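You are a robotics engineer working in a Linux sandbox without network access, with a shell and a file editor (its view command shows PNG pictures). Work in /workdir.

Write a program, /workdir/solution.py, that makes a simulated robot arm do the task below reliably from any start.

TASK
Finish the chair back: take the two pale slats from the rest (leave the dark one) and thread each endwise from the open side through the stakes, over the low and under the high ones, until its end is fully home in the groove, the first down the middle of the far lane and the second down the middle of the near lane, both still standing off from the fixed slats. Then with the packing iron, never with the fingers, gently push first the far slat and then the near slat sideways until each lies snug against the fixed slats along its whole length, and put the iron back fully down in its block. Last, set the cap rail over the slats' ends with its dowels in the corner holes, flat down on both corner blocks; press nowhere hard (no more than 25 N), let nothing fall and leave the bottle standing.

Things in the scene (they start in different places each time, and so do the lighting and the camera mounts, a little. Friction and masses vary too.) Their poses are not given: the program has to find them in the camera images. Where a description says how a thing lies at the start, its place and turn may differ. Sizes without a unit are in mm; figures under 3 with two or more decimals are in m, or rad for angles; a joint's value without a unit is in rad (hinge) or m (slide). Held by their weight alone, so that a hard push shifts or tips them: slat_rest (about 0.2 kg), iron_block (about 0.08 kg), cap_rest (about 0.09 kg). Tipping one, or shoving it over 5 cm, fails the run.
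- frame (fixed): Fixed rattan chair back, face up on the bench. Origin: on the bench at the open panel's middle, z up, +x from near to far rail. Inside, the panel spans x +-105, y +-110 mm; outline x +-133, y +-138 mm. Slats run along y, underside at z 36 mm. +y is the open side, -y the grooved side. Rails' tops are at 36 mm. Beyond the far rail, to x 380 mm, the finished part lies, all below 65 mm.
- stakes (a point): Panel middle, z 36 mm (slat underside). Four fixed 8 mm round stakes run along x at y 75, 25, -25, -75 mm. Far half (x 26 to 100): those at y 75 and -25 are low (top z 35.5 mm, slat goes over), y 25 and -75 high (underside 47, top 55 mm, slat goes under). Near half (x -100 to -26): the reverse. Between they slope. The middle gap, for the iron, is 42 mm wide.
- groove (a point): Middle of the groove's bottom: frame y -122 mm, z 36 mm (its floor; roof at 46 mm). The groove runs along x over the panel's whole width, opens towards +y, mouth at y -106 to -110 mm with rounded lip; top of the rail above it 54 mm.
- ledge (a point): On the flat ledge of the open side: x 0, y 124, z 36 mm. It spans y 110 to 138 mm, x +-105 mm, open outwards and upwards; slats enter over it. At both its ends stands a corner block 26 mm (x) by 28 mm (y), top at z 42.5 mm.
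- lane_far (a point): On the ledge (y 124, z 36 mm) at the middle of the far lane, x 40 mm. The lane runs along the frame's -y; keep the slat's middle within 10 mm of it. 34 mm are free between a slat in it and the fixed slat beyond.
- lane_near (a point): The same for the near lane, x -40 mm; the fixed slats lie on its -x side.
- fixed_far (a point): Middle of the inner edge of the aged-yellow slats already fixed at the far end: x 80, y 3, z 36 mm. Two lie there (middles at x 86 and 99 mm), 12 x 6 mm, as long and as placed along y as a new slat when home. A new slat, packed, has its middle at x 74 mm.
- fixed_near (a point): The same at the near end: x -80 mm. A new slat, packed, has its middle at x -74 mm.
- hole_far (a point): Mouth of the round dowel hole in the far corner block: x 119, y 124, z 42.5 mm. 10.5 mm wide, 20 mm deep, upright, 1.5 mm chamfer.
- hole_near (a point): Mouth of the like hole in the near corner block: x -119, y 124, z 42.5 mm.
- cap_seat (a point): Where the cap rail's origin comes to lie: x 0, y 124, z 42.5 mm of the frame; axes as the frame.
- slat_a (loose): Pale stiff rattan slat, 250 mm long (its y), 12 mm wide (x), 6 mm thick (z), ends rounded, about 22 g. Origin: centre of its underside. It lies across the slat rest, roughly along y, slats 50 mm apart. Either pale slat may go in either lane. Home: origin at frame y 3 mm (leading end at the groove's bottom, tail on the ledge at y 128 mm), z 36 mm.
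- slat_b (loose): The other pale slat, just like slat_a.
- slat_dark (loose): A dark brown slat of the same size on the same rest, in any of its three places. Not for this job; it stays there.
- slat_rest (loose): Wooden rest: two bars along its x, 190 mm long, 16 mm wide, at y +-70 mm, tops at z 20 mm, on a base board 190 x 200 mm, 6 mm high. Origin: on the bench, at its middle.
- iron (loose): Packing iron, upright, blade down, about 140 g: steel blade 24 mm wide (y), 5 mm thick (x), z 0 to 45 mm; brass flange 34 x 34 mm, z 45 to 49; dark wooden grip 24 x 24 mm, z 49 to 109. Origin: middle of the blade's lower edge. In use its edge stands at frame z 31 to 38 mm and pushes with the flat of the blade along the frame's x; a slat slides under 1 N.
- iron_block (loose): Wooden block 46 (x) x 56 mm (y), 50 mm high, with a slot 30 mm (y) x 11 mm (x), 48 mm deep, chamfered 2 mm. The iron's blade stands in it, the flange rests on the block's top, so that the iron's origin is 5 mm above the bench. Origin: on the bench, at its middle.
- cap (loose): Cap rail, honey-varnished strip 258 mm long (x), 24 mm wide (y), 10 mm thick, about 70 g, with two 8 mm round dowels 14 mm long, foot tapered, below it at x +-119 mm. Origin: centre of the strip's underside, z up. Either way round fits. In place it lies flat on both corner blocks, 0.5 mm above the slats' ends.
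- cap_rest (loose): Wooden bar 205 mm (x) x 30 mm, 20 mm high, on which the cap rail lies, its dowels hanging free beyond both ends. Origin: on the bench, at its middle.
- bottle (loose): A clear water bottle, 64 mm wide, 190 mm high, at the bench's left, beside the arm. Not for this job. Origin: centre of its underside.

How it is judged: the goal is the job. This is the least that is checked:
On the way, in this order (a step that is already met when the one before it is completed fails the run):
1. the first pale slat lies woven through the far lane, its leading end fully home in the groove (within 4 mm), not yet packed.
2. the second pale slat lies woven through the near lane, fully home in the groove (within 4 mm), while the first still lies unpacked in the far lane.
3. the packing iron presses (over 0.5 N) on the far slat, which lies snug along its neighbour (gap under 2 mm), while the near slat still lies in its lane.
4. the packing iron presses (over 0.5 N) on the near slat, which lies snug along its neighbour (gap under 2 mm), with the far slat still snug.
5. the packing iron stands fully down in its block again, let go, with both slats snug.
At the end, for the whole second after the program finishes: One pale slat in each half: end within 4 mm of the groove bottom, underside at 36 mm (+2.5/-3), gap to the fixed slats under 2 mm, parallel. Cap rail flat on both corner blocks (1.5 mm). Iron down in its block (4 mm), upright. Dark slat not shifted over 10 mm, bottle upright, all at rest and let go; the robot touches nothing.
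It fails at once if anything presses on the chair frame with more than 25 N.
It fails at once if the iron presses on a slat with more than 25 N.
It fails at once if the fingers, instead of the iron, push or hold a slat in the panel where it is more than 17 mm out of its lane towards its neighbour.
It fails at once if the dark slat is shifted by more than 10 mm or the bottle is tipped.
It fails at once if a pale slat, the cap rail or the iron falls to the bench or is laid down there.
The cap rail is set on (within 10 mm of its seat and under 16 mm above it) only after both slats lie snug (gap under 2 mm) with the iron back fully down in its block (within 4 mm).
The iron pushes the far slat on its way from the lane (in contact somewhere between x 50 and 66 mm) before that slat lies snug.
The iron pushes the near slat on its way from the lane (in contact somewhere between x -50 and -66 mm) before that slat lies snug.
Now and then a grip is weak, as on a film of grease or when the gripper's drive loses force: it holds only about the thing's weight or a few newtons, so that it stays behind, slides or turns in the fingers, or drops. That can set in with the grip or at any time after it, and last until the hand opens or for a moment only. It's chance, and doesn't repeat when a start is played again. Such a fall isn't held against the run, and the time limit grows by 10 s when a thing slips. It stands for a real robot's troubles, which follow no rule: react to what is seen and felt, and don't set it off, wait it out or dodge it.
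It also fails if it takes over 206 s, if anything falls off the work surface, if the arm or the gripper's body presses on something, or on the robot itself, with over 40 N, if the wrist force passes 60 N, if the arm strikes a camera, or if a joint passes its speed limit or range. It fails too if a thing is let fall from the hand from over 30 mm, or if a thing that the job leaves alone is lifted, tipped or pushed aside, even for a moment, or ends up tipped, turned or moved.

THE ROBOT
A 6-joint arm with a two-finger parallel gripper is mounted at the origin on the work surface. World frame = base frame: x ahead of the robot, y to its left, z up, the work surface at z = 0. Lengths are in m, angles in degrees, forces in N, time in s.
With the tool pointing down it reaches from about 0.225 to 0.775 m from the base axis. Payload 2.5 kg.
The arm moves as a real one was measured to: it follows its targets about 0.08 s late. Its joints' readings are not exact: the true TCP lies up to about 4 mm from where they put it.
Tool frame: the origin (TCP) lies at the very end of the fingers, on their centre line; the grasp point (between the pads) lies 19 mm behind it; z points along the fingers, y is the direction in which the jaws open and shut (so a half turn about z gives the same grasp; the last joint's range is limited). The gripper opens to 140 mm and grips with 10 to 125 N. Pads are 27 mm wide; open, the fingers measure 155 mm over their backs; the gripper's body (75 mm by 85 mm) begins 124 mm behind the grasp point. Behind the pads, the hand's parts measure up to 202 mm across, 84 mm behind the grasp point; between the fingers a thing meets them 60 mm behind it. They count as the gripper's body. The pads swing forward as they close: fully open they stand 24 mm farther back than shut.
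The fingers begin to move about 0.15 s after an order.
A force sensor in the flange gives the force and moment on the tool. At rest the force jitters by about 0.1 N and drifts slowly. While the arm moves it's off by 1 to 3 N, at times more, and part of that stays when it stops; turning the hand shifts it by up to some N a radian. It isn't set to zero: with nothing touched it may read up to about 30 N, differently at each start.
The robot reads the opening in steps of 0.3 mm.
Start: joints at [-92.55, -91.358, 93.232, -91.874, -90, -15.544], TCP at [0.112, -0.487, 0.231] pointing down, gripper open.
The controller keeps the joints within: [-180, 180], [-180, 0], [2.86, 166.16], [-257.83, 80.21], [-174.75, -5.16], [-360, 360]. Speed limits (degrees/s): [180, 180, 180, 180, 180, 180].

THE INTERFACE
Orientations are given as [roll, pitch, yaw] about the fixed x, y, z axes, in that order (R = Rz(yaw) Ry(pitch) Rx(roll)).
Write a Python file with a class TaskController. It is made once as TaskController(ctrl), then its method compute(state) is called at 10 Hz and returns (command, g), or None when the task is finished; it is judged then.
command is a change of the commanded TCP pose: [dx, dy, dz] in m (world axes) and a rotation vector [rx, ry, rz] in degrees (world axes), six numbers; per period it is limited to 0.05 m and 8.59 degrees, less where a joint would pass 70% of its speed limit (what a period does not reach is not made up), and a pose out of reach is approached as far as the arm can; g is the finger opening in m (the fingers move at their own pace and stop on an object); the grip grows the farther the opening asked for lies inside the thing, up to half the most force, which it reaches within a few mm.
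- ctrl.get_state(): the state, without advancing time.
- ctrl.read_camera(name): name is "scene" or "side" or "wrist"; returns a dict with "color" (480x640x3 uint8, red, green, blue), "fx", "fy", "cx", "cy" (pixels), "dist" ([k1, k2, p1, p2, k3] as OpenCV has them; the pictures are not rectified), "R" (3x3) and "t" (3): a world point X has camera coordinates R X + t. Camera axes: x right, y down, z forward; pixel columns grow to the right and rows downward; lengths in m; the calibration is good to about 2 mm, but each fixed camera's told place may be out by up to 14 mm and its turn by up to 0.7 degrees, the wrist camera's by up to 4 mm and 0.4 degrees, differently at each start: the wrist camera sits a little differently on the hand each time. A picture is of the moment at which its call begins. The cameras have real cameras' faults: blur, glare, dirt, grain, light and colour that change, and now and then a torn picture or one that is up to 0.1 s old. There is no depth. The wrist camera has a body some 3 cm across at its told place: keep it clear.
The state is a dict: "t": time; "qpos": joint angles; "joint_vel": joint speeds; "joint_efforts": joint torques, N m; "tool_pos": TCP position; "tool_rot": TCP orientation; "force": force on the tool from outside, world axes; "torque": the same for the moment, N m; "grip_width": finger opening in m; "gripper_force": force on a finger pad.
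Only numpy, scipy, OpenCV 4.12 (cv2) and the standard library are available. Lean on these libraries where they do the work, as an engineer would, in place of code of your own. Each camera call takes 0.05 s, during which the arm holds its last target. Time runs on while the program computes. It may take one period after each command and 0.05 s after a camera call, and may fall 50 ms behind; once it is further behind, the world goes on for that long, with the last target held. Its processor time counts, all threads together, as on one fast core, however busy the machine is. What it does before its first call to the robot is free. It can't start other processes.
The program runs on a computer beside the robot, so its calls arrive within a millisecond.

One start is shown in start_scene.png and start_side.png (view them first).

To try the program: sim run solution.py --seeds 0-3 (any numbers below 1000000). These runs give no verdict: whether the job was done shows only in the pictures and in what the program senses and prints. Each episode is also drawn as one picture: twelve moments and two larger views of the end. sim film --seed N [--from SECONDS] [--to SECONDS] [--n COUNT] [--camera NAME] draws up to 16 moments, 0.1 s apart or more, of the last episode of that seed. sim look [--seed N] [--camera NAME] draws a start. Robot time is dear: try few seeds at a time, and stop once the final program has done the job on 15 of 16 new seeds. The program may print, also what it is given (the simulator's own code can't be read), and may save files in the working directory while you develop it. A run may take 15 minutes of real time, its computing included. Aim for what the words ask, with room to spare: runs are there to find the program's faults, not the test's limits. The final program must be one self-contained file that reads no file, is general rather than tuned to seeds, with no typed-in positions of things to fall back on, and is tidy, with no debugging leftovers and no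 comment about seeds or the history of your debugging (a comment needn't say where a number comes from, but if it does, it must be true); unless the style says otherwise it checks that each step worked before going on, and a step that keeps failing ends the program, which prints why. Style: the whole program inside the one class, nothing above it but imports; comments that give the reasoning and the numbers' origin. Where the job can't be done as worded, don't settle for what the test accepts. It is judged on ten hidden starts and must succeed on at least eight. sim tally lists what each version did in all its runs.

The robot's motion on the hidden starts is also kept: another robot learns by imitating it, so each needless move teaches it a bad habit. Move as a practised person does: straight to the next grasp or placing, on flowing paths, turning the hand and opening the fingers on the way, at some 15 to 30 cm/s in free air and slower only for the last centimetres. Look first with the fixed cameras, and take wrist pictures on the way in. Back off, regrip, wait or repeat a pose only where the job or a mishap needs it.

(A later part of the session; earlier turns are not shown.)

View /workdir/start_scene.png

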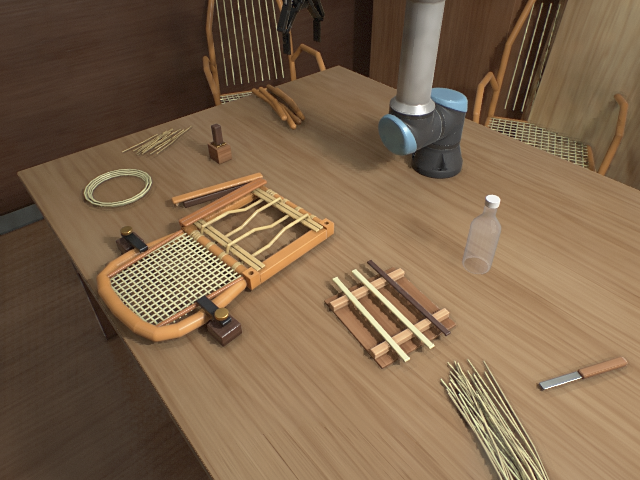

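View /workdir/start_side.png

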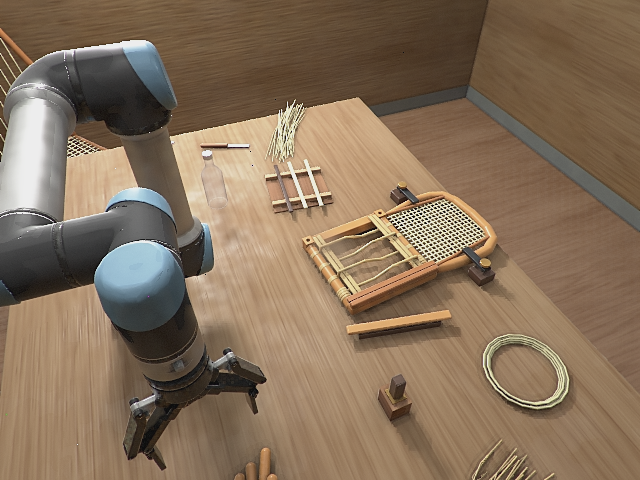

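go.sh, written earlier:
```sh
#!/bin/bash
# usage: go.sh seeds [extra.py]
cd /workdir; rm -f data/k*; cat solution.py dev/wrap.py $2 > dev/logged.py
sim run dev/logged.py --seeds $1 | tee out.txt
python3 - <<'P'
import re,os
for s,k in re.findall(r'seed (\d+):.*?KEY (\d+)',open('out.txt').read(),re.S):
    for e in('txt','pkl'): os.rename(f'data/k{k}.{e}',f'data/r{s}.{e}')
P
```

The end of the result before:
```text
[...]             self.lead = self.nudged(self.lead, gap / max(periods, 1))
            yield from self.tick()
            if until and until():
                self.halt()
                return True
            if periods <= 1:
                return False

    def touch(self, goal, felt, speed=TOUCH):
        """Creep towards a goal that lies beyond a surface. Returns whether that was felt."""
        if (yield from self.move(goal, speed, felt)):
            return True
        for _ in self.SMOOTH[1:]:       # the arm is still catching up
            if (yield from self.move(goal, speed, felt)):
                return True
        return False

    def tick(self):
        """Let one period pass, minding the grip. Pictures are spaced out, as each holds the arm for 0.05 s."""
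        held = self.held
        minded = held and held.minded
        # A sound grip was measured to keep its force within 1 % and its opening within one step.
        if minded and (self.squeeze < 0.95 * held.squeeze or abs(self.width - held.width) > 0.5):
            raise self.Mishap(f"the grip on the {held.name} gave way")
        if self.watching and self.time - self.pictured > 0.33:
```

```bash
cd /workdir; cat -n solution.py | sed -n 1,480p
```

```bash
cd /workdir; cat -n solution.py | sed -n 480,960p; cat dev/go.sh; cat dev/f1.py
```

```text
     1	from collections import deque
     2	from types import SimpleNamespace
     3	
     4	import cv2
     5	import numpy as np
     6	from scipy.linalg import block_diag
     7	from scipy.ndimage import gaussian_filter1d
     8	from scipy.spatial.transform import Rotation
     9	
    10	
    11	class TaskController:
    12	    """Weaves two slats into the chair back, packs them with the iron and sets the cap rail on.
    13	
    14	    Things are found by fitting their edges, built from the sizes in the task, to the pictures: roughly
    15	    with the fixed cameras, then finely with the wrist camera on the way in. One Kalman filter holds their
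    16	    poses together with the errors of the joint readings and of the camera's mount, because the stakes
    17	    leave a slat under 3 mm of play either way. Every placing ends by touch.
    18	
    19	    The job is one generator that yields once per control period. Units are mm, degrees, N and s.
    20	    "Hand" is the tool frame turned upright: origin at the fingertips, z up, jaws along x, camera at -y.
    21	    """
    22	
    23	    DT = 0.1
    24	    FAST, TURN = 280, 70                        # free-air speeds, mm/s and degrees/s
    25	    # Speeds for touching downwards and sideways: the arm was measured at 20 and 7 N/mm, so under 10 N a period.
    26	    TOUCH, NUDGE = 4, 7
    27	    SMOOTH = np.array([1, 2, 3, 2, 1]) / 9      # rounds the path's corners and ramps its speed
    28	    FLIP = np.array([[0, -1, 0], [-1, 0, 0], [0, 0, -1.0]])     # tool axes to hand axes
    29	    # Denavit-Hartenberg d, a, alpha of a UR5e; they reproduce the told tool pose to within 1 mm.
    30	    LINKS = ((162.5, 0, 90), (0, -425, 0), (0, -392.2, 0), (133.3, 0, 90), (99.7, 0, -90), (99.6, 0, 0))
    31	    THINGS = ("frame", "far slat", "near slat", "iron", "cap")
    32	
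    33	    class Mishap(Exception):
    34	        """A step went wrong in a way that may be put right."""
    35	
    36	    class Failure(Exception):
    37	        """The job cannot go on."""
    38	
    39	    def __init__(self, ctrl):
    40	        cv2.setNumThreads(1)
    41	        self.ctrl = ctrl
    42	        self.models = self.build_models()
    43	        # The filter's state: 6 joint offsets, 6 for the camera mount, 6 for each thing. The offsets start
    44	        # from what the filter found for this arm in trial runs, the mount's doubt from the stated limits.
    45	        self.offsets, self.mount, self.things = np.array([0, 0.3, -0.15, -0.3, 0, 1.7]), np.eye(4), {}
    46	        self.doubt = self.spread(0.1, 0.2, 0.2, 0.25, 0.25, 1.0, 2.5, 2.5, 2.5, 0.2, 0.2, 0.25, *[0] * 30)
    47	        self.opening, self.held, self.strayed = 140, None, False
    48	        self.unpacked = [1, -1]     # the sides, far and near, whose slats are still to be packed
    49	        self.watching, self.pictured = (), 0.0
    50	        self.job = self.run()
    51	
    52	    def compute(self, state):
    53	        self.sense(state)
    54	        try:
    55	            next(self.job)
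    56	        except StopIteration:
    57	            return None
    58	        except self.Failure as why:
    59	            print(f"{self.time:.1f} s: giving up: {why}")
    60	            return None
    61	        self.trail.append(self.vector(self.lead @ np.linalg.inv(self.hand) @ self.told))
    62	        before, self.sent = self.sent, self.matrix(self.SMOOTH @ np.unwrap(self.trail, period=360, axis=0))
    63	        step = self.difference(self.sent, before)
    64	        return [*step[:3] / 1000, *step[3:]], self.opening / 1000
    65	
    66	    def sense(self, state):
    67	        self.time, self.force = state["t"], np.array(state["force"])
    68	        self.joints, self.speeds = np.array(state["qpos"]), np.array(state["joint_vel"])
    69	        self.width, self.squeeze = 1000 * state["grip_width"], state["gripper_force"]
    70	        self.told = self.matrix([*1000 * np.array(state["tool_pos"]), *state["tool_rot"]])
    71	        self.told[:3, :3] = self.told[:3, :3] @ self.FLIP
    72	
    73	    # ---------------------------------------------------------------- the job
    74	
    75	    def run(self):
    76	        self.sent = self.told
    77	        self.survey()
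    78	        self.calibrate_mount()
    79	        self.halt()
    80	        # The way to the slats bends over the frame: that measures it and keeps the hand from the bottle.
    81	        self.opening = 44
    82	        yield from self.move(self.at("frame", -150, -150, 190))
    83	        self.watching = ("frame", "far slat")
    84	        yield from self.move(self.at("frame", -40, 20, 160))
    85	        yield from self.persist(self.weave, self.recover_slat, "far slat", 40)
    86	        yield from self.persist(self.weave, self.recover_slat, "near slat", -40)
    87	        yield from self.persist(self.pack, self.recover_iron)
    88	        yield from self.persist(self.fit_cap, self.recover_cap)
    89	        yield from self.settle()
    90	        print(f"{self.time:.1f} s: the chair back is finished")
    91	
    92	    def persist(self, step, recover, *what):
    93	        """Do a step; after a mishap put things right and try again. Recovery may find the step done."""
    94	        for attempt in range(5):
    95	            try:
    96	                if not (attempt and (yield from recover(*what))):
    97	                    yield from step(*what)
    98	                return
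    99	            except self.Mishap as mishap:
   100	                reason, self.watching = mishap, ()
   101	                print(f"{self.time:.1f} s: {reason}")
   102	                if self.held:
   103	                    self.held.minded = False
   104	        raise self.Failure(f"{reason}, at the fifth try")
   105	
   106	    def weave(self, name, lane):
   107	        """Take a slat by its tail and thread it down a lane until it is felt to be home."""
   108	        # Held 25 mm from the tail, the pads are still 10 mm short of the first stake when the slat is
   109	        # home, so one grip does the whole length. The fingertips stay just above its underside.
   110	        begun = self.in_lane(name, lane)
   111	        grip = self.pose(0, 100, 1.2 if begun else 0.7)
   112	        if self.apart(self.hand, self.things[name] @ grip) > 120:
   113	            self.opening, self.watching = 44, ("frame", name)
   114	            yield from self.move(self.at(name, 0, 20, 90))
   115	        yield from self.take(name, grip, 12, 30)
   116	        if begun:
   117	            yield from self.move(self.at(name, z=2), 20)
   118	        else:
   119	            yield from self.move(self.level(self.things[name], 52), 130)
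   120	            yield from self.move(self.at("frame", lane, 262, 50), 220)
   121	        # An underside at 38 mm is midway between the stakes (35.5 to 41) and in the groove (36 to 40).
   122	        # The nose reaches the groove's lip at y 19, so the slat slows there.
   123	        self.watching = ("frame",)
   124	        blocked = self.resists((0, -1, 0), 5)
   125	        for y, speed in ((232, 100), (24, 100), (13, 20)):
   126	            if (yield from self.move(self.at("frame", lane, y, 38.2), speed, blocked)):
   127	                raise self.Mishap(f"the {name} caught on its way in")
   128	        self.watching = ()
   129	        bottomed = self.resists((0, -1, 0), 2.5)
   130	        felt = ((yield from self.move(self.at("frame", lane, 6.5, 37), 14, bottomed))
   131	                or (yield from self.touch(self.at("frame", lane, -2, 36.7), bottomed, self.NUDGE)))
   132	        if not felt or self.in_frame(self.carried())[1] > 6.5:
   133	            raise self.Mishap(f"the {name} was not felt to reach the bottom of the groove")
   134	        self.believe(name, self.carried(), 1, 1)
   135	        yield from self.release(30)
   136	        yield from self.move(self.level(self.hand, 75), 180)
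   137	
   138	    def pack(self):
   139	        """Push the slats that are still in their lanes against the fixed ones, then put the iron back."""
   140	        self.opening, self.watching = 60, ("iron",)
   141	        if self.apart(self.hand, self.things["iron"]) > 15:
   142	            yield from self.move(self.at("iron", z=150))
   143	        yield from self.take("iron", self.pose(z=60), 24, 64)
   144	        self.homes["iron"] = self.things["iron"]
   145	        if self.unpacked:
   146	            # The blade travels 15 mm above the highest part of the chair and works in the middle gap.
   147	            yield from self.move(self.at("iron", z=85), 200)
   148	            yield from self.move(self.at("frame", 10 * self.unpacked[0], 0, 88))
   149	            yield from self.move(self.at("frame", 10 * self.unpacked[0], 0, 34), 130)
   150	        while self.unpacked:
   151	            side = self.unpacked[0]
   152	            # A snug slat's edge is at x 68, so the middle of the 5 mm blade stops at 65.5, or 66 as the arm gives.
   153	            yield from self.move(self.at("frame", side * 26, 0, 34), 120)
   154	            stuck = yield from self.move(self.at("frame", side * 61.5, 0, 34), 45, self.resists((side, 0, 0), 6))
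   155	            felt = stuck or (yield from self.touch(self.at("frame", side * 71, 0, 34),
   156	                                                   self.resists((side, 0, 0), 3), self.NUDGE))
   157	            if not felt or abs(side * self.in_frame(self.carried())[0] - 66) > 3:
   158	                raise self.Mishap(f"the {'far' if side > 0 else 'near'} slat was not felt to lie snug")
   159	            self.unpacked.pop(0)
   160	            self.models["frame"] = self.models["packed frame"]
   161	        yield from self.stow_iron()
   162	
   163	    def stow_iron(self, slipped=False):
   164	        """Stand the held iron in its block; the blade enters the slot 45 mm above its place."""
   165	        home, extra = self.homes["iron"], 20 if slipped else 0
   166	        x, y, z = self.in_frame(self.carried())[:3]
   167	        if abs(y) < 100 and z < 50:
   168	            yield from self.move(self.at("frame", 0.85 * x, y, 40), 80)
   169	        if self.apart(self.carried(), home) > 5:
   170	            yield from self.move(self.level(self.carried(), 90 + extra), 180)
   171	            yield from self.move(self.at(home, z=82 + extra))
   172	        shifts, legs = (0,), ((52, 100), (42, 14), (2.5, 70))
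   173	        if slipped:
   174	            # It may hang askew and up to 25 mm lower, so it creeps farther and feels for the slot.
   175	            shifts, legs = (0, 7, -7, 14, -14), ((71, 60), (41, 11), (27, 35), (1.5, 11))
   176	        for shift in shifts:
   177	            if shift:
   178	                yield from self.move(self.level(self.carried(), self.carried()[2, 3] + 12), 40)
   179	                yield from self.move(self.level(self.at(home, y=shift)(), (self.lead @ self.held.hold)[2, 3] - 3), 40)
   180	            for height, speed in legs:
   181	                if height < (self.carried() - home)[2, 3]:
   182	                    self.held.minded &= height > 40     # once in the slot it can only slide home
   183	                    if (yield from self.move(self.at(home, 0, shift, height), speed, self.resists((0, 0, -1), 4.5))):
   184	                        break
   185	            else:
   186	                yield from self.touch(self.at(home, 0, shift, -3), self.resists((0, 0, -1), 2.5))
   187	            short = (self.carried() - home)[2, 3]
   188	            if short < 28:
   189	                break
   190	        else:
   191	            raise self.Mishap("the iron's blade missed the slot")
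   192	        yield from self.release(50)
   193	        yield from self.move(self.level(self.hand, 140), 220)
   194	        if abs(short) > 2 and not slipped:
   195	            raise self.Mishap("the iron was not felt to stand fully down")
   196	
   197	    def fit_cap(self):
   198	        """Carry the cap rail over and let its dowels down into the corner holes."""
   199	        cap, iron = self.things["cap"], self.homes["iron"][:3, 3]
   200	        # Held at its middle, unless the iron stands so close there that the knuckles would brush it.
   201	        along, across, _ = self.apply(np.linalg.inv(cap), iron)
   202	        aside = along - np.copysign(45, along) if abs(along) < 45 and abs(across) < 90 else 0
   203	        grip = self.pose(aside, 0, 1.8, 90 if self.difference(self.hand, cap)[5] > 0 else -90)
   204	        self.opening = 50
   205	        if self.apart(self.hand, cap @ grip) > 15:
   206	            yield from self.move(self.at(cap @ grip, z=115))
   207	        yield from self.take("cap", grip, 24, 30)
   208	        self.homes["cap"] = self.things["cap"]
   209	        # With the hand turned, the mount's remaining error points another way: let the frame be measured anew.
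   210	        self.doubt[self.slot("frame"), self.slot("frame")] += self.spread(0.5, 0.5, 0, 0, 0, 0)
   211	        yield from self.carry_cap(self.at("frame", 0, 124, 42.5))
   212	        # The dowels meet the holes with the rail at z 56.5, and it is seated at 42.5.
   213	        yield from self.move(self.at("frame", 0, 124, 60), 70)
   214	        self.watching = ()
   215	        for z, speed in ((53, 8), (45, 20)):
   216	            if (yield from self.move(self.at("frame", 0, 124, z), speed, self.resists((0, 0, -1), 4))):
   217	                break
   218	            self.held.minded = False
   219	        else:
   220	            yield from self.touch(self.at("frame", 0, 124, 40), self.resists((0, 0, -1), 2.5))
   221	        short = self.in_frame(self.carried())[2] - 42.5
   222	        if short > 9:
   223	            raise self.Mishap("the cap rail's dowels missed their holes")
   224	        yield from self.release(40)
   225	        yield from self.move(self.level(self.hand, 110), 180)
   226	        if abs(short) > 1.3:
   227	            raise self.Mishap("the cap rail was not felt to lie flat")
   228	
   229	    def carry_cap(self, place):
   230	        """Take the held cap rail to above a place: over the chair, and over the iron if that is in the way."""
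   231	        start = self.carried()
   232	        gap = self.difference(place(), start)
   233	        irons = [self.apply(np.linalg.inv(self.nudged(start, share * gap)), self.homes["iron"][:3, 3])[:2]
   234	                 for share in np.linspace(0, 1, 30)]
   235	        over_iron = np.any(np.all(np.abs(irons) < (175, 55), axis=1))
   236	        yield from self.move(self.level(start, 152 if over_iron else 94), 220)
   237	        self.watching = ("frame",)
   238	        if over_iron:
   239	            yield from self.move(self.level(self.nudged(start, gap * (0.6 if gap[1] > 100 else 1)), 148))
   240	        yield from self.move(lambda: self.level(place(), 88)())
   241	
   242	    def take(self, name, grip, size, hover):
   243	        """Come down on a thing `size` mm wide from `hover` mm above the grip (a hand pose in its frame)."""
   244	        def above(height):
   245	            return lambda: self.things[name] @ grip @ self.pose(z=height)
   246	
   247	        self.watching = (name,)
   248	        yield from self.move(above(hover), 150)
   249	        if not (yield from self.sighted(name)):
   250	            raise self.Mishap(f"the {name} is not seen where it should be")
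   251	        warily, self.strayed = self.strayed, False
   252	        if warily:      # it had to be searched for, so anything may lie beside it
   253	            self.opening = size + 12
   254	            yield from self.settle()
   255	        bumped = self.resists((0, 0, -1), 3 if warily else 7)
   256	        early = yield from self.move(above(12), 11 if warily else 90, bumped)
   257	        self.opening, self.watching = size + 12, ()
   258	        if early or (yield from self.touch(above(0), bumped, 9 if warily else 40)):
   259	            raise self.Mishap(f"the fingers met something on the way down to the {name}")
   260	        self.observe(self.wrist_picture(), name)
   261	        if not (yield from self.close_on(size)):
   262	            yield from self.release(size + 12)
   263	            if not (yield from self.close_on(size)):
   264	                raise self.Mishap(f"no firm grip on the {name}")
   265	        # Closing centres and squares the thing; what is left is its place in the plane of the pads.
   266	        slide = self.vector(np.linalg.inv(self.hand) @ above(0)()) * (0, 1, 1, 1, 0, 0)
   267	        hold = self.matrix(slide) @ np.linalg.inv(grip)
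   268	        self.things[name] = self.hand @ hold
   269	        self.homes.setdefault(name, self.things[name])
   270	        self.held = SimpleNamespace(name=name, hold=hold, squeeze=self.squeeze, width=self.width, minded=True)
   271	
   272	    def sighted(self, name):
   273	        """Whether the thing's place across the jaws is known to about a mm; if not yet, look a little longer."""
   274	        self.watching = (name,)
   275	        for _ in range(20):
   276	            across = self.hand[:3, 0] @ self.relative(name)[:3]
   277	            if across @ self.doubt @ across < 1.2 ** 2:
   278	                return True
   279	            yield from self.tick()
   280	        return False
   281	
   282	    def close_on(self, size):
   283	        """Close the fingers and tell whether the grip is firm: then the pads were measured to sink in 1.4 to 4 mm."""
   284	        self.opening = 0.75 * size
   285	        for _ in range(6):
   286	            before = self.squeeze
   287	            yield from self.tick()
   288	            if before > 15 and abs(self.squeeze - before) < 1:
   289	                return 1 < size - self.width < 5
   290	        return False
   291	
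   292	    def release(self, opening):
   293	        self.opening, self.held = opening, None
   294	        yield from self.wait(2)
   295	
   296	    # ---------------------------------------------------------------- mishaps
   297	
   298	    def recover_slat(self, name, lane):
   299	        """Get the slat to lie flat again, in its lane or on the rest: only so is a new grip level."""
   300	        self.halt()
   301	        yield from self.wait(2)
   302	        if self.held and self.apart(self.carried(), self.things[name]) < 10 and self.lay_flat(name, 20):
   303	            if self.still_held():       # it has hardly left its place
   304	                yield from self.move(self.at(name, z=0.5), 60, self.resists((0, 0, -1), 8))
   305	                yield from self.settle()
   306	            yield from self.release(30)
   307	            return False
   308	        if self.still_held():
   309	            y = self.in_frame(self.carried())[1]
   310	            # With its nose well over the ledge it is laid down and slid on until it cannot tip out.
   311	            inside = y < 240
   312	            if inside:
   313	                yield from self.move(self.at("frame", lane, y + 3, 36.7), 10)
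   314	                inside = y < 105 or not (yield from self.move(self.at("frame", lane, 105, 36.7), 30,
   315	                                                              self.resists((0, -1, 0), 4)))
   316	            if not inside:
   317	                yield from self.rest_slat(name)
   318	            yield from self.settle()
   319	        postures = [self.matrix([0, 0, z, pitch, 0, 0]) for z, pitch in (
   320	            (0, 0), (20, 0), (36, 0), (48, 0), (15, 7), (25, 10), (15, -7), (30, -5), (30, -12))]
   321	        yield from self.find(name, postures, (4, 0.1, 2))
   322	        if self.in_lane(name, lane):
   323	            self.lay_flat(name, 36)
   324	        elif not self.lay_flat(name, 20):
   325	            self.opening = 30
   326	            yield from self.take(name, self.pose(0, 100, 2), 12, 20)
   327	            self.held.minded = False
   328	            yield from self.rest_slat(name)
   329	            self.believe(name, self.level(self.carried(), 20, flat=True)(), 4, 1)
   330	            yield from self.release(26)
   331	        return False
   332	
   333	    def rest_slat(self, name):
   334	        """Lay the held slat back on the rest, which is done without crossing the dark one in case it droops."""
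   335	        x, y = self.in_frame(self.carried())[:2]
   336	        if y < 250 and abs(x) < 80:
   337	            yield from self.move(self.level(self.carried(), 38, flat=True), 30)
   338	            yield from self.move(self.at("frame", x, 250, 38), 80, self.resists((0, 1, 0), 8))
   339	        place = self.level(self.homes[name], 20, flat=True)()
   340	        dark = place @ self.dark[name]
   341	        here, there = ((np.linalg.inv(dark) @ pose)[0, 3] for pose in (self.carried(), place))
   342	        if here * there < 0:
   343	            place = dark @ self.pose(np.copysign(30, here))
   344	        ahead = (np.linalg.inv(place) @ self.carried())[1, 3]
   345	        yield from self.move(self.level(self.carried(), 65, flat=True), 100)
   346	        yield from self.move(self.at(place, 0, ahead, 45), 150)
   347	        yield from self.move(self.at(place, z=40), 150)
   348	        yield from self.move(self.at(place, z=1), 50, self.resists((0, 0, -1), 8))
   349	        yield from self.settle()
   350	
   351	    def recover_iron(self):
   352	        """Stand the iron in its block again, which sets it straight for a new grip."""
   353	        yield from self.stop()
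   354	        if self.still_held():
   355	            yield from self.stow_iron(slipped=True)
   356	        else:
   357	            yield from self.release(60)
   358	            yield from self.move(self.level(self.hand, 150), 200)
   359	        yield from self.move(self.at(self.homes["iron"], z=135))
   360	        yield from self.settle()
   361	        self.believe("iron", self.homes["iron"], 6, 5)
   362	        if not (yield from self.sighted("iron")):
   363	            raise self.Failure("the iron fell and does not stand in its block")
   364	        self.watching = ()
   365	        return not self.unpacked
   366	
   367	    def recover_cap(self):
   368	        """Get the cap rail flat on its rest again, unless it is seen to have dropped into its seat."""
   369	        yield from self.stop()
   370	        if self.still_held():
   371	            yield from self.rest_cap()
   372	        elif self.held and self.apart(self.carried(), self.homes["cap"]) < 3:
   373	            yield from self.release(50)
   374	            self.believe("cap", self.homes["cap"], 4, 2)
   375	        else:
   376	            yield from self.find("cap", [self.pose(z=20), self.pose(z=42.5)], (0.1, 1, 2))
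   377	            if abs(self.apply(np.linalg.inv(self.homes["cap"]), self.things["cap"][:3, 3])[1]) < 16 and self.lay_flat("cap", 20):
   378	                return False
   379	            if np.any(np.abs(self.in_frame(self.things["cap"]) - (0, 124, 42.5, 0, 0, 0)) > (3, 3, 4, 2, 1.5, 1.5)):
   380	                raise self.Failure("the cap rail fell off its rest and cannot be taken the right way up")
   381	            return True
   382	        return False
   383	
   384	    def rest_cap(self):
   385	        home = self.homes["cap"]
   386	        if self.apart(self.carried(), home) > 25:
   387	            yield from self.carry_cap(self.at(home))
   388	        self.watching = ()
   389	        yield from self.move(self.at(home, z=45), 150)
   390	        if not (yield from self.move(self.at(home, z=9), 60, self.resists((0, 0, -1), 9))):
   391	            yield from self.touch(self.at(home, z=-2), self.resists((0, 0, -1), 4), self.NUDGE)
   392	        yield from self.release(50)
   393	        self.believe("cap", home, 4, 2)
   394	
   395	    def still_held(self):
   396	        """Whether the fingers still rest on the thing, however weakly, instead of having closed past it."""
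   397	        return self.held is not None and (self.squeeze > 0.5 or self.width > self.opening + 1)
   398	
   399	    def find(self, name, postures, tilts):
   400	        """Let go and look for a lost thing from two sides, trying each way it may have come to lie."""
   401	        last = self.carried() if self.held else self.things[name]
   402	        last = self.pose(*last[:2, 3], 0, self.vector(last)[5])
   403	        yield from self.release(26 if "slat" in name else 40)
   404	        yield from self.move(self.level(self.hand, 170), 200)
   405	        self.opening = 120
   406	        over, views = self.pose(*last[:2, 3], 205, self.vector(self.hand)[5]), []
   407	        for side in (-40, 85):
   408	            yield from self.move(self.at(over, side, 20))
   409	            yield from self.wait(5)
   410	            views.append(self.wrist_picture())
   411	        others = [self.things["frame"] @ self.pose(side * 92) for side in (1, -1)]
   412	        others += [self.things[other] for other in ("far slat", "near slat") if other != name]
   413	        taken = [(pose, (14, 125)) for pose in others if "slat" in name]
   414	        matches = []
   415	        for posture in postures:
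   416	            pose, _ = self.search(views, name, last @ posture, 130, np.arange(-30, 31, 1.5), 3, taken)
   417	            pose = self.fit(views, name, pose, self.turned(pose, self.spread(10, 10, 10, *tilts)), (7, 5, 4, 3)).pose
   418	            matches.append(self.search(views, name, pose, 0, [0], 0.7))
   419	        pose, score = max(matches, key=lambda match: match[1])
   420	        if score < 0.35:
   421	            raise self.Failure(f"the {name} is lost")
   422	        self.believe(name, pose, 0.8, 0.5)
   423	        self.strayed = True
   424	
   425	    def in_lane(self, name, lane):
   426	        x, y, z, pitch, _, yaw = self.in_frame(self.things[name])
   427	        return abs(x - lane) < 14 and y < 135 and abs(z - 36) < 4 and abs(pitch) < 2 and abs(yaw) < 5
   428	
   429	    def lay_flat(self, name, height):
   430	        """If the thing was seen about level at this height, take it to lie exactly so."""
   431	        x, y, z, pitch, roll, yaw = self.vector(self.things[name])
   432	        flat = abs(z - height) < 4 and max(abs(pitch), abs(roll)) < 2
   433	        if flat:
   434	            self.believe(name, self.pose(x, y, height, yaw), 2.5, 1)
   435	        return flat
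   436	
   437	    # ----------------------------------------------------------------- motion
   438	    # A lead pose runs along straight lines and the command follows it through the SMOOTH filter, so one
   439	    # move flows into the next. Goals are functions, so that they follow the pictures taken on the way.
   440	
   441	    def move(self, goal, speed=FAST, until=None):
   442	        """Bring the held thing, or else the hand, to the goal. Returns True if `until` stopped it."""
   443	        while True:
   444	            gap = self.difference(goal() @ np.linalg.inv(self.held.hold) if self.held else goal(), self.lead)
   445	            periods = round(max(np.linalg.norm(gap[:3]) / speed, np.linalg.norm(gap[3:]) / self.TURN) / self.DT)
   446	            self.lead = self.nudged(self.lead, gap / max(periods, 1))
   447	            yield from self.tick()
   448	            if until and until():
   449	                self.halt()
   450	                return True
   451	            if periods <= 1:
   452	                return False
   453	
   454	    def touch(self, goal, felt, speed=TOUCH):
   455	        """Creep towards a goal that lies beyond a surface. Returns whether that was felt."""
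   456	        if (yield from self.move(goal, speed, felt)):
   457	            return True
   458	        for _ in self.SMOOTH[1:]:       # the arm is still catching up
   459	            if (yield from self.move(goal, speed, felt)):
   460	                return True
   461	        return False
   462	
   463	    def tick(self):
   464	        """Let one period pass, minding the grip. Pictures are spaced out, as each holds the arm for 0.05 s."""
   465	        held = self.held
   466	        minded = held and held.minded
   467	        # A sound grip was measured to keep its force within 1 % and its opening within one step.
   468	        if minded and (self.squeeze < 0.95 * held.squeeze or abs(self.width - held.width) > 0.5):
   469	            raise self.Mishap(f"the grip on the {held.name} gave way")
   470	        if self.watching and self.time - self.pictured > 0.33:
   471	            view = self.wrist_picture()
   472	            if minded and "slat" in held.name and self.droops(view) and self.droops(self.wrist_picture()):
   473	                raise self.Mishap(f"the {held.name} droops")
   474	            if held:
   475	                self.hide(view, self.apply(self.carried(), self.models[held.name].edges[:, :3]), 10)
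   476	            for name in self.watching:
   477	                self.observe(view, name)
   478	        yield
   479	
   480	    def wait(self, periods):
```

```text
   480	    def wait(self, periods):
   481	        for _ in range(periods):
   482	            yield from self.tick()
   483	
   484	    def settle(self):
   485	        yield from self.wait(len(self.SMOOTH) - 1)
   486	
   487	    def stop(self):
   488	        """Come to rest smoothly, so as not to shake a loosely held thing out of the fingers."""
   489	        self.lead = self.hand
   490	        yield from self.wait(3)
   491	
   492	    def halt(self):
   493	        """Stop dead where the arm is, dropping what it still lags behind its command."""
   494	        self.lead = self.hand
   495	        self.trail = deque([self.vector(self.told)] * len(self.SMOOTH), len(self.SMOOTH))
   496	
   497	    def resists(self, direction, limit):
   498	        """A test for a force against a direction of the frame. The sensor's zero wanders, so it is taken now."""
   499	        zero, axis = self.force, self.things["frame"][:3, :3] @ direction
   500	        return lambda: (zero - self.force) @ axis > limit
   501	
   502	    def at(self, base, x=0.0, y=0.0, z=0.0):
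   503	        """A goal in the frame of a pose or of a named thing."""
   504	        return lambda: (self.things[base] if isinstance(base, str) else base) @ self.pose(x, y, z)
   505	
   506	    def level(self, pose, height, flat=False):
   507	        """A goal straight above or below a pose."""
   508	        goal = self.pose(*pose[:3, 3], self.vector(pose)[5]) if flat else pose.copy()
   509	        goal[2, 3] = height
   510	        return lambda: goal
   511	
   512	    def carried(self):
   513	        return self.hand @ self.held.hold
   514	
   515	    def in_frame(self, pose):
   516	        return self.vector(np.linalg.inv(self.things["frame"]) @ pose)
   517	
   518	    # ------------------------------------------------------------- estimation
   519	
   520	    def survey(self):
   521	        """Find everything roughly with the fixed cameras."""
   522	        def best(what, least, *search):
   523	            pose, score = self.search(*search)
   524	            if score < least:
   525	                raise self.Failure(f"the fixed cameras do not show the {what}")
   526	            return pose
   527	
   528	        views = [self.picture(camera) for camera in ("scene", "side")]
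   529	        frames = []
   530	        for view in views:      # over all the bench that the arm reaches ahead of it
   531	            rough = best("frame", 0.35, [view], "frame", self.pose(500), (275, 560), range(-24, 25, 3))
   532	            frames.append(self.fit([view], "frame", rough, self.spread(5, 5, 0, 0, 0, 3), (3, 2)).pose)
   533	        # The two cameras disagree by up to 3 cm; shifted to agree on the frame, they can be read together.
   534	        frame = self.nudged(frames[0], self.difference(frames[1], frames[0]) / 2)
   535	        for view, seen in zip(views, frames):
   536	            view.projection = view.projection @ seen @ np.linalg.inv(frame)
   537	        # The slats wait on the frame's open side, the cap rail and the iron on the other.
   538	        # Each is placed by the nearer camera and only confirmed, to within 2 cm, by the other.
   539	        chair, reach = (frame @ self.pose(120), (280, 160)), (280, 220)
   540	        rest = best("slat rest", 0.3, views, "rest", frame @ self.pose(0, 380), reach,
   541	                    range(-39, 40, 3), 3, [chair], 6)
   542	        cap = best("cap rail", 0.3, views[::-1], "cap", frame @ self.pose(0, -380, 20), reach,
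   543	                   range(-44, 45, 2), 3, [chair], 6)
   544	        iron = best("iron", 0.15, views[::-1], "iron in block", frame @ self.pose(0, -380, 5), reach,
   545	                    range(-40, 41, 10), 3, [chair, (cap, (140, 55))], 6)
   546	        # The slat model is brighter than its ground, so the dark slat is the one that matches it worst.
   547	        places = [rest @ self.pose(x, 0, 20) for x in (50, 0, -50)]
   548	        slats = [self.search(views[:1], "far slat", place, 20, range(-6, 7), 2) for place in places]
   549	        dark = int(np.argmin([score for _, score in slats]))
   550	        # The one nearer the far lane goes first, so that it is not carried across the other.
   551	        pale = sorted((pose for n, (pose, _) in enumerate(slats) if n != dark),
   552	                      key=lambda pose: abs((np.linalg.inv(frame) @ pose)[0, 3] - 40))
   553	        self.believe("frame", frame, 2, 0.5)
   554	        for name, pose in zip(("far slat", "near slat", "cap"), pale + [cap]):
   555	            self.believe(name, pose, 8, 1.5)
   556	        # Where things go back to. The dark slat is kept relative to the pale ones, which get measured finely.
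   557	        self.homes = {"iron": iron, "cap": cap}
   558	        self.dark = {name: np.linalg.inv(self.things[name]) @ places[dark] for name in ("far slat", "near slat")}
   559	        # The iron's turn hardly shows from afar; its grip is square, so the nearest to no turn is taken.
   560	        self.believe("iron", self.pose(*iron[:3, 3]), 12, 18)
   561	        # What is left of the cameras' own error shifts all things alike.
   562	        self.doubt[12:, 12:] += np.tile(self.spread(10, 10, 0, 0, 0, 0), (len(self.THINGS),) * 2)
   563	
   564	    def calibrate_mount(self):
   565	        """The open fingers show how the wrist camera sits on the hand."""
   566	        for _ in range(4):
   567	            rows = np.zeros((6, len(self.doubt)))
   568	            rows[:, 6:12] = -self.sensitivity(self.hand[:3, 3])[:, 6:]
   569	            expected = rows @ self.doubt @ rows.T + self.spread(0.2, 0.3, 0.5, 0.3, 0.3, 0.08)
   570	            found = self.fit([self.picture("wrist")], "fingers", self.hand, expected, (14, 6, 3, 3))
   571	            if found.support > 0.6:
   572	                self.absorb(rows, expected, found)
   573	                return
   574	        raise self.Failure("the wrist camera does not show the fingers")
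   575	
   576	    def observe(self, view, name):
   577	        """Fit a thing in a wrist picture and, if the fit is credible, learn from it."""
   578	        guess = self.things[name]
   579	        points = self.visible(view, name, guess)[0]
   580	        if len(points) < 18:
   581	            return
   582	        if name != "frame":     # later pictures of a loose thing are closer and steadier: let them prevail
   583	            self.doubt[self.slot(name), self.slot(name)] += self.spread(0.5, 0.5, 0, 0, 0, 0.25)
   584	        rows = self.relative(name)
   585	        # Beside the filter's doubt: the picture may be late, and shading tilts the fit about what is seen.
   586	        late = rows[:, :6] @ self.speeds * 0.03
   587	        noise = self.spread(0.3, 0.3, 4 if name == "iron" else 0.8, 1.5, 1.5, 0.1)
   588	        expected = rows @ self.doubt @ rows.T + np.outer(late, late) + self.pivoted(noise, guess, points.mean(0))
   589	        start, sigma = guess, np.sqrt(np.diag(expected))
   590	        if max(sigma[:2]) > 2:      # slats and stakes repeat every 50 mm, so never search half as far
   591	            reach = min(3 * max(sigma[:2]), 45 if name in ("iron", "cap") else 24)
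   592	            start, _ = self.search([view], name, guess, reach, np.linspace(-2.4, 2.4, 9) * sigma[5], 2)
   593	        found = self.fit([view], name, guess, expected, start=start)
   594	        surprise = found.shift @ np.linalg.solve(expected, found.shift)
   595	        if found.support > 0.58 and found.count >= 16 and surprise < 25:
   596	            self.absorb(rows, expected, found)
   597	
   598	    def absorb(self, rows, expected, found):
   599	        """Kalman update from a fit that was made with `expected` as its prior."""
   600	        gain = self.doubt @ rows.T @ np.linalg.inv(expected)
   601	        change = gain @ found.shift
   602	        self.doubt -= gain @ (expected - found.doubt) @ gain.T
   603	        self.offsets += change[:6]
   604	        self.mount = self.nudged(self.mount, change[6:12])
   605	        for name, pose in self.things.items():
   606	            self.things[name] = self.nudged(pose, change[self.slot(name)])
   607	
   608	    def droops(self, view):
   609	        """Whether the held slat is seen to have turned or slid down between the pads."""
   610	        slat, hand = self.carried(), self.hand
   611	        doubt = self.pivoted(self.turned(hand, self.spread(0.2, 3, 4, 5, 0.05, 0.1)), slat, hand[:3, 3])
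   612	        found = self.fit([view], self.held.name, slat, doubt)
   613	        return found.support > 0.6 and found.shift[2] < -8
   614	
   615	    def believe(self, name, pose, shift, turn):
   616	        """Start a thing afresh in the filter: it lies at a known height, its place and turn in doubt."""
   617	        slot = self.slot(name)
   618	        self.things[name] = pose
   619	        self.doubt[slot, :] = self.doubt[:, slot] = 0
   620	        self.doubt[slot, slot] = self.spread(shift, shift, 0.2, 0.05, 0.05, turn)
   621	
   622	    def slot(self, name):
   623	        start = 12 + 6 * self.THINGS.index(name)
   624	        return slice(start, start + 6)
   625	
   626	    def relative(self, name):
   627	        """How each number of the filter's state moves a thing as the wrist camera sees it."""
   628	        rows = np.zeros((6, len(self.doubt)))
   629	        rows[:, :12], rows[:, self.slot(name)] = -self.sensitivity(self.things[name][:3, 3]), np.eye(6)
   630	        return rows
   631	
   632	    def sensitivity(self, point):
   633	        """How a point fixed to the wrist camera moves and turns with each joint offset and mount error."""
   634	        def turning(axis, origin):
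   635	            return [*np.cross(np.radians(axis), point - origin), *axis]
   636	
   637	        hand = self.hand
   638	        return np.array([turning(link[:3, 2], link[:3, 3]) for link in self.chain(self.joints)[:6]]
   639	                        + [[*axis, 0, 0, 0] for axis in hand[:3, :3].T]
   640	                        + [turning(axis, hand[:3, 3]) for axis in hand[:3, :3].T]).T
   641	
   642	    def chain(self, joints):
   643	        links = [self.pose(yaw=180)]
   644	        for angle, (rise, length, twist) in zip(joints, self.LINKS):
   645	            links.append(links[-1] @ self.pose(z=rise, yaw=angle) @ self.matrix([length, 0, 0, twist, 0, 0]))
   646	        return links
   647	
   648	    @property
   649	    def hand(self):
   650	        """The hand's pose, corrected for the joints' offsets."""
   651	        return self.chain(self.joints + self.offsets)[-1] @ np.linalg.inv(self.chain(self.joints)[-1]) @ self.told
   652	
   653	    # ----------------------------------------------------------------- vision
   654	
   655	    def picture(self, camera):
   656	        """A rectified picture, its projection, and a mask of the part that is free to be used."""
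   657	        raw = self.ctrl.read_camera(camera)
   658	        lens = np.array([[raw["fx"], 0, raw["cx"]], [0, raw["fy"], raw["cy"]], [0, 0, 1]])
   659	        place = np.linalg.inv(np.vstack([np.column_stack([raw["R"], 1000 * np.array(raw["t"])]), [0, 0, 0, 1]]))
   660	        if camera == "wrist":
   661	            place = self.hand @ self.mount @ np.linalg.inv(self.told) @ place
   662	        image = cv2.undistort(raw["color"], lens, np.array(raw["dist"], float))
   663	        free = np.zeros(image.shape[:2], np.uint8)
   664	        free[6:-6, 6:-6] = 1
   665	        return SimpleNamespace(image=image, free=free, projection=lens @ np.linalg.inv(place)[:3],
   666	                               eye=place[:3, 3], focal=raw["fx"])
   667	
   668	    def wrist_picture(self):
   669	        """A wrist picture with the hand masked out; the links' sizes are read off such pictures."""
   670	        view, hand, half = self.picture("wrist"), self.hand, self.width / 2
   671	        self.pictured = self.time
   672	        tip = 24 * (half / 70) ** 2.5
   673	        pad = [(x, y, z) for x in (half - 1, half + 10) for y in (-15, 16) for z in (tip, tip + 70)]
   674	        link = [(x, y, z) for y in (-18, 18) for x, z in ((half + 5, tip + 66), (half + 33, tip + 70), (6, 165), (66, 165))]
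   675	        for part in (pad, link):
   676	            for side in (1, -1):
   677	                self.hide(view, self.apply(hand, np.multiply(part, (side, 1, 1))))
   678	        view.free[445:] = 0
   679	        return view
   680	
   681	    def hide(self, view, points, margin=0):
   682	        hull = cv2.convexHull(np.int32(self.project(view, points)))
   683	        cv2.fillConvexPoly(view.free, hull, 0)
   684	        cv2.polylines(view.free, [hull], True, 0, 2 * margin + 1)
   685	
   686	    @staticmethod
   687	    def project(view, points):
   688	        image = points @ view.projection[:, :3].T + view.projection[:, 3]
   689	        return image[..., :2] / image[..., 2:]
   690	
   691	    def outline(self, view, name, pose):
   692	        """A model's edge pieces that face this view: points, pixels, half pieces, outward normals, tones."""
   693	        model, turn = self.models[name], pose[:3, :3].T
   694	        rows = model.edges
   695	        point = self.apply(pose, rows[:, :3])
   696	        half, first, second = rows[:, 3:6] @ turn, rows[:, 6:9] @ turn, rows[:, 9:12] @ turn
   697	        ray = point - view.eye
   698	        out = np.cross(half, ray)
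   699	        out *= (np.sign(np.sum(out * (first + second), 1)) / (np.linalg.norm(out, axis=1) + 1e-9))[:, None]
   700	        point = point + out * rows[:, 12:13]
   701	        pixel = self.project(view, point)
   702	        along = self.project(view, point + half) - pixel
   703	        length = np.linalg.norm(along, axis=1)
   704	        normal = along[:, ::-1] * (1, -1) / (length[:, None] + 1e-9)
   705	        normal *= np.sign(np.sum(normal * (self.project(view, point + out) - pixel), 1))[:, None]
   706	        keep = (np.sum(first * ray, 1) * np.sum(second * ray, 1) <= 0) & (length > 0.3)
   707	        eye = self.apply(np.linalg.inv(pose), view.eye)
   708	        for solid in model.solids:      # pieces behind the thing's own body, but not that body's own
   709	            cuts = (np.array(solid)[:, None] - eye) / (rows[:, :3] - eye + 1e-9)
   710	            enter, leave = cuts.min(0).max(1), cuts.max(0).min(1)
   711	            keep &= (enter > leave) | (leave > 0.999)
   712	        return point[keep], pixel[keep], along[keep], normal[keep], rows[keep, 13]
   713	
   714	    def visible(self, view, name, pose):
   715	        pieces = self.outline(view, name, pose)
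   716	        column, row = np.clip(np.rint(pieces[1]), 0, np.array(view.free.shape[::-1]) - 1).astype(int).T
   717	        return [part[view.free[row, column] > 0] for part in pieces]
   718	
   719	    def slopes(self, view, name, blur):
   720	        """The picture's gradient, squashed so that a faint edge and a glaring one count nearly alike."""
   721	        grey = cv2.transform(view.image.astype(np.float32), self.models[name].colour)
   722	        grey = cv2.log(cv2.GaussianBlur(np.maximum(grey, 0) + 15, (0, 0), blur))
   723	        gx, gy = (cv2.Sobel(grey, cv2.CV_32F, *order, scale=blur / 8) for order in ((1, 0), (0, 1)))
   724	        scale = view.free / (cv2.magnitude(gx, gy) + 0.03)
   725	        return gx * scale, gy * scale
   726	
   727	    def search(self, views, name, centre, reach, turns, cell=3, taken=(), slack=0):
   728	        """The best pose on a grid of shifts and turns about `centre`, and its score from 0 to 1.
   729	
   730	        The gradients are mapped onto level planes, where shifting the model only shifts an array.
   731	        `taken` lists (pose, half sizes) of areas in which the thing's origin cannot lie, and `slack` is
   732	        by how many cells the other views may disagree with the first.
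   733	        """
   734	        middle = centre[:3, 3]
   735	        slopes = [self.slopes(view, name, max(0.8, 0.6 * cell * view.focal / np.linalg.norm(middle - view.eye)))
   736	                  for view in views]
   737	        nx, ny = (np.broadcast_to(reach, 2) / cell).astype(int)
   738	        rim = int((np.linalg.norm(self.models[name].edges[:, :3], axis=1).max() + 5) / cell) + 2
   739	        corner, size = middle[:2] - cell * np.array([nx + rim, ny + rim]), (2 * (nx + rim) + 1, 2 * (ny + rim) + 1)
   740	        places = np.dstack(np.meshgrid(np.arange(-nx, nx + 1), np.arange(-ny, ny + 1))) * cell + middle[:2]
   741	        weight = np.full(places.shape[:2], 1 / len(views), np.float32)
   742	        for pose, half in taken:
   743	            weight[np.all(np.abs((places - pose[:2, 3]) @ pose[:2, :2]) < half, axis=-1)] = 0
   744	        layers, best = {}, (centre, -1.0)
   745	        for turn in turns:
   746	            pose = self.nudged(centre, [0, 0, 0, 0, 0, turn])
   747	            score = np.zeros_like(weight)
   748	            for n, view in enumerate(views):
   749	                part = np.zeros_like(weight)
   750	                points, _, _, normals, tones = self.outline(view, name, pose)
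   751	                cells = np.rint((points - (*middle[:2], 0)) / (cell, cell, 2)).astype(int) + (rim, rim, 0)
   752	                for (i, j, k), (a, b), tone in zip(cells.tolist(), (normals / len(tones)).tolist(), tones.tolist()):
   753	                    if (n, k) not in layers:
   754	                        plane = view.projection @ [[cell, 0, corner[0]], [0, cell, corner[1]], [0, 0, 2 * k], [0, 0, 1]]
   755	                        layers[n, k] = [cv2.warpPerspective(g, np.linalg.inv(plane), size) for g in slopes[n]]
   756	                    gx, gy = (g[j:j + 2 * ny + 1, i:i + 2 * nx + 1] for g in layers[n, k])
   757	                    rise = cv2.addWeighted(gx, a, gy, b, 0)
   758	                    part += -tone * rise if tone else np.abs(rise)
   759	                score += cv2.dilate(part, None, iterations=slack) if n and slack else part
   760	            _, top, _, (i, j) = cv2.minMaxLoc(score * weight)
   761	            if top > best[1]:
   762	                pose[:2, 3] = places[j, i]
   763	                best = (pose, top)
   764	        return best
   765	
   766	    def fit(self, views, name, guess, doubt, reaches=(7, 4, 3), start=None):
   767	        """Pull a model's edges onto the pictures' by robust least squares, with a prior about `guess`.
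   768	
   769	        A seventh unknown takes up the pixel or so by which glare widens everything bright.
   770	        """
   771	        colour = self.models[name].colour / 255
   772	        greys = [cv2.transform(np.square(view.image, dtype=np.float32), colour) for view in views]
   773	        prior = np.linalg.inv(block_diag(doubt, 0.5) + 1e-8 * np.eye(7))
   774	        pose = guess if start is None else start
   775	        for reach in reaches:
   776	            rows = np.vstack([self.measure(view, grey, name, pose, reach) for view, grey in zip(views, greys)])
   777	            if len(rows) < 8:
   778	                return SimpleNamespace(pose=guess, shift=np.zeros(6), doubt=doubt, support=0.0, count=0)
   779	            offset, trust, slope = rows[:, 0], rows[:, 1], rows[:, 2:]
   780	            pull, step = prior @ [*self.difference(pose, guess), 0], np.zeros(7)
   781	            for scale in (reach, 2, 1, 0.7, 0.7):
   782	                weight = trust / (1 + ((offset - slope @ step) / scale) ** 2) / 0.7 ** 2
   783	                information = slope.T @ (slope * weight[:, None]) + prior
   784	                step = np.linalg.solve(information, slope.T @ (weight * offset) - pull)
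   785	            pose = self.nudged(pose, step)
   786	        good = (np.abs(offset - slope @ step) < 1.2) & (trust > 0.15)
   787	        return SimpleNamespace(pose=pose, shift=self.difference(pose, guess), support=good.mean(), count=good.sum(),
   788	                               doubt=np.linalg.inv(information)[:6, :6])
   789	
   790	    def measure(self, view, grey, name, pose, reach):
   791	        """A row for each visible piece: the edge's offset, its clearness, and how the unknowns change it."""
   792	        point, pixel, along, normal, tone = self.visible(view, name, pose)
   793	        if not len(point):
   794	            return np.zeros((0, 9))
   795	        moves = [*np.eye(3), *(np.cross(np.radians(axis), point - pose[:3, 3]) for axis in np.eye(3))]
   796	        slopes = [np.sum((self.project(view, point + 0.01 * move) - pixel) * normal, 1) / 0.01 for move in moves]
   797	        return np.column_stack([*self.nearest_edges(grey, pixel, along, normal, tone, reach), *slopes, tone])
   798	
   799	    @staticmethod
   800	    def nearest_edges(grey, pixel, along, normal, tone, reach):
   801	        """For each piece, how many pixels outward the picture's edge lies, and how clear it is (0 to 1)."""
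   802	        steps = np.arange(-reach - 3, reach + 3.1, 0.5)
   803	        comb = (pixel[:, None, None] + np.linspace(-0.8, 0.8, 5)[:, None, None] * along[:, None, None]
   804	                + steps[:, None] * normal[:, None, None]).astype(np.float32)
   805	        profile = cv2.remap(grey, comb.reshape(len(pixel), -1, 2), None, cv2.INTER_LINEAR,
   806	                            borderMode=cv2.BORDER_REPLICATE).reshape(comb.shape[:3]).mean(1)
   807	        rise = gaussian_filter1d(profile, 2, order=1) / (np.abs(profile).mean(1, keepdims=True) + 5)
   808	        rise = np.where(tone[:, None] != 0, -tone[:, None] * rise, np.abs(rise))
   809	        steps, left, mid, right = steps[6:-6], rise[:, 5:-7], rise[:, 6:-6], rise[:, 7:-5]
   810	        peaks = np.where((mid > left) & (mid >= right), mid, 0) * np.exp(-0.5 * (steps / reach) ** 2)
   811	        top = np.arange(len(pixel)), peaks.argmax(1)
   812	        between = 0.25 * (right[top] - left[top]) / np.maximum(2 * mid[top] - left[top] - right[top], 1e-6)
   813	        return steps[top[1]] + between, np.clip((peaks[top] - 0.005) / 0.02, 0, 1)
   814	
   815	    # ----------------------------------------------------------------- models
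   816	    # A model is a table of short edge pieces. Columns: middle (3), half the piece (3), the normals of the
   817	    # two faces that meet there (3 + 3; the second is zero for an edge that always shows), the radius it is
   818	    # rounded with, and its tone: +1 brighter than what lies around it, -1 darker, 0 either.
   819	
   820	    def build_models(self):
   821	        def model(parts, colour=(0.2, 0.8, 0), solids=()):
   822	            return SimpleNamespace(edges=np.vstack(parts), colour=np.float32([colour]), solids=solids)
   823	
   824	        edge, box = self.edge, self.box
   825	        frame, fixed, rest, fingers, flange = [], [], [], [], []
   826	        for s in (1, -1):
   827	            for i, y in enumerate((75, 25, -25, -75)):
   828	                z = 31.5 if (i % 2 == 0) == (s > 0) else 51
   829	                frame += [edge((s * 28, y, z), (s * 76, y, z), (0, side, 0), 1, 16, 4) for side in (1, -1)]
   830	            frame += [edge((s * 133, 112, 42.5), (s * 133, 136, 42.5), (s, 0, 0), 0, 12),
   831	                      edge((s * 109, 138, 42.5), (s * 131, 138, 42.5), (0, 1, 0), 0, 12)]
   832	            for angle in range(0, 360, 30):
   833	                hole = self.pose(s * 119, 124, 41, angle)
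   834	                frame.append(edge(*self.apply(hole, [(5.25, -1, 0), (5.25, 1, 0)]), hole[:3, 0], -1, 2))
   835	            fixed += [edge((s * 83, start, 39), (s * 83, end, 39), (-s, 0, 0), 1, 16, 3)
   836	                      for start, end in ((-102, -84), (-66, -34), (-16, 16), (34, 66), (84, 108))]
   837	            rest += [edge((x + s * 6, -110, 26), (x + s * 6, 110, 26), (s, 0, 0), 0, 24) for x in (-50, 0, 50)]
   838	            rest.append(box((-95, s * 70 - 8, 19), (95, s * 70 + 8, 20), 1, (16, 8, 9)))
   839	            fingers += [edge((s * 70, -12, 23.5), (s * 70, 12, 23.5), (-s, 0, -1), -1, 3),
   840	                        edge((s * 71.5, -13.5, 23.5), (s * 76, -13.5, 23.5), (0, -1, -1), -1, 1.5),
   841	                        edge((s * 77.5, -13.5, 27), (s * 77.5, -13.5, 72), (s, -1, 0), -1, 6),
   842	                        edge((s * 70, 13.5, 27), (s * 70, 13.5, 60), (-s, 1, 0), -1, 6)]
   843	            flange += [edge((-17, s * 17, 49), (17, s * 17, 49), (0, s, 0), 1, 7),
   844	                       edge((s * 17, -17, 49), (s * 17, 17, 49), (s, 0, 0), 1, 7)]
   845	        handle = (-12, -12, 49), (12, 12, 109)
   846	        grip = box(*handle, -1, (4, 5, 10), 4)
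   847	        slat = model([box((-6, -125, 0), (6, 125, 6), 1, (2, 13, 9), 2)], (0, 0.6, 0.4))
   848	        # Colours weigh red, green and blue so that the thing stands out from the brown bench: the honey rail
   849	        # and the brass flange are yellower than it, the iron's grip is greyer.
   850	        return {"frame": model(frame + fixed), "packed frame": model(frame), "rest": model(rest),
   851	                "far slat": slat, "near slat": slat, "fingers": model(fingers, (0.5, 0.4, 0.1)),
   852	                "iron": model([grip] + flange, (0.1, 1.4, -1), [handle]),
   853	                "iron in block": model([grip, box((-23, -28, -5), (23, 28, 45), 0, (20, 20, 20))], (0.7, 0.3, 0)),
   854	                "cap": model([box((-129, -12, 0), (129, 12, 10), 1, (14, 4, 9), 2)], (0.6, 0.9, -0.5))}
   855	
   856	    @staticmethod
   857	    def edge(start, end, normal, tone, step, radius=0.0, other=(0, 0, 0)):
   858	        start, end = np.array(start, float), np.array(end, float)
   859	        count = max(1, round(np.linalg.norm(end - start) / step))
   860	        half = (end - start) / (2 * count)
   861	        return np.array([[*(start + (2 * i + 1) * half), *half, *normal, *other, radius, tone] for i in range(count)])
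   862	
   863	    def box(self, low, high, tone, steps, radius=0.0):
   864	        """All twelve edges of a box; those that form its outline are picked for each view."""
   865	        low, high = np.array(low, float) + radius, np.array(high, float) - radius
   866	        axes, rows = np.eye(3), []
   867	        for i, j, k in ((0, 1, 2), (1, 2, 0), (2, 0, 1)):
   868	            for sj, sk in ((1, 1), (1, -1), (-1, 1), (-1, -1)):
   869	                start = np.where(sj * axes[j] + sk * axes[k] > 0, high, low)
   870	                rows.append(self.edge(start, start + axes[i] * (high - low), sj * axes[j], tone, steps[i], radius,
   871	                                      sk * axes[k]))
   872	        return np.vstack(rows)
   873	
   874	    # ------------------------------------------------------------------ poses
   875	    # A pose is a 4x4 matrix, a vector its place and Euler angles, a shift a move and a rotation vector.
   876	
   877	    @staticmethod
   878	    def pose(x=0.0, y=0.0, z=0.0, yaw=0.0):
   879	        c, s = np.cos(np.radians(yaw)), np.sin(np.radians(yaw))
   880	        return np.array([[c, -s, 0, x], [s, c, 0, y], [0, 0, 1, z], [0, 0, 0, 1.0]])
   881	
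   882	    @staticmethod
   883	    def matrix(vector):
   884	        pose = np.eye(4)
   885	        pose[:3, 3], pose[:3, :3] = vector[:3], Rotation.from_euler("xyz", vector[3:], degrees=True).as_matrix()
   886	        return pose
   887	
   888	    @staticmethod
   889	    def vector(pose):
   890	        return np.array([*pose[:3, 3], *Rotation.from_matrix(pose[:3, :3]).as_euler("xyz", degrees=True)])
   891	
   892	    @staticmethod
   893	    def nudged(pose, shift):
   894	        moved = pose.copy()
   895	        moved[:3, 3] += shift[:3]
   896	        moved[:3, :3] = Rotation.from_rotvec(shift[3:6], degrees=True).as_matrix() @ pose[:3, :3]
   897	        return moved
   898	
   899	    @staticmethod
   900	    def difference(pose, base):
   901	        turn = Rotation.from_matrix(pose[:3, :3] @ base[:3, :3].T)
   902	        return np.array([*(pose - base)[:3, 3], *turn.as_rotvec(degrees=True)])
   903	
   904	    @staticmethod
   905	    def apply(pose, points):
   906	        return np.asarray(points, float) @ pose[:3, :3].T + pose[:3, 3]
   907	
   908	    @staticmethod
   909	    def spread(*sigmas):
   910	        return np.diag(np.square(sigmas, dtype=float))
   911	
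   912	    @staticmethod
   913	    def turned(pose, doubt):
   914	        """A shift's covariance, given along a pose's axes, along the world's."""
   915	        axes = block_diag(pose[:3, :3], pose[:3, :3])
   916	        return axes @ doubt @ axes.T
   917	
   918	    @staticmethod
   919	    def pivoted(doubt, pose, pivot):
   920	        """A shift's covariance, given about a pivot, about a pose's origin."""
   921	        lever = np.eye(6)
   922	        lever[:3, 3:] = np.cross(np.radians(np.eye(3)), pose[:3, 3] - pivot).T
   923	        return lever @ doubt @ lever.T
   924	
   925	    @staticmethod
   926	    def apart(pose, other):
   927	        return np.linalg.norm((pose - other)[:2, 3])
#!/bin/bash
# usage: go.sh seeds [extra.py]
cd /workdir; rm -f data/k*; cat solution.py dev/wrap.py $2 > dev/logged.py
sim run dev/logged.py --seeds $1 | tee out.txt
python3 - <<'P'
import re,os
for s,k in re.findall(r'seed (\d+):.*?KEY (\d+)',open('out.txt').read(),re.S):
    for e in('txt','pkl'): os.rename(f'data/k{k}.{e}',f'data/r{s}.{e}')
P
def _c(p,s):
    if p[2]>80:
        s.held.hold=s.matrix([0,0,20,(6,-6)[s.key%2],0,0])@s.pose(z=-12)@s.held.hold; return True
TaskController.FAULTS=[('far slat',lambda p,s:p[2]>40,11.85,3),('near slat',lambda p,s:p[1]<(200,60)[s.key%2],(13,11.7)[0],99),('iron',_c,23.3,3),('cap',lambda p,s:p[2]>85 and p[1]>-120,23.5,99),('cap',lambda p,s:True,24.5,99)]
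```

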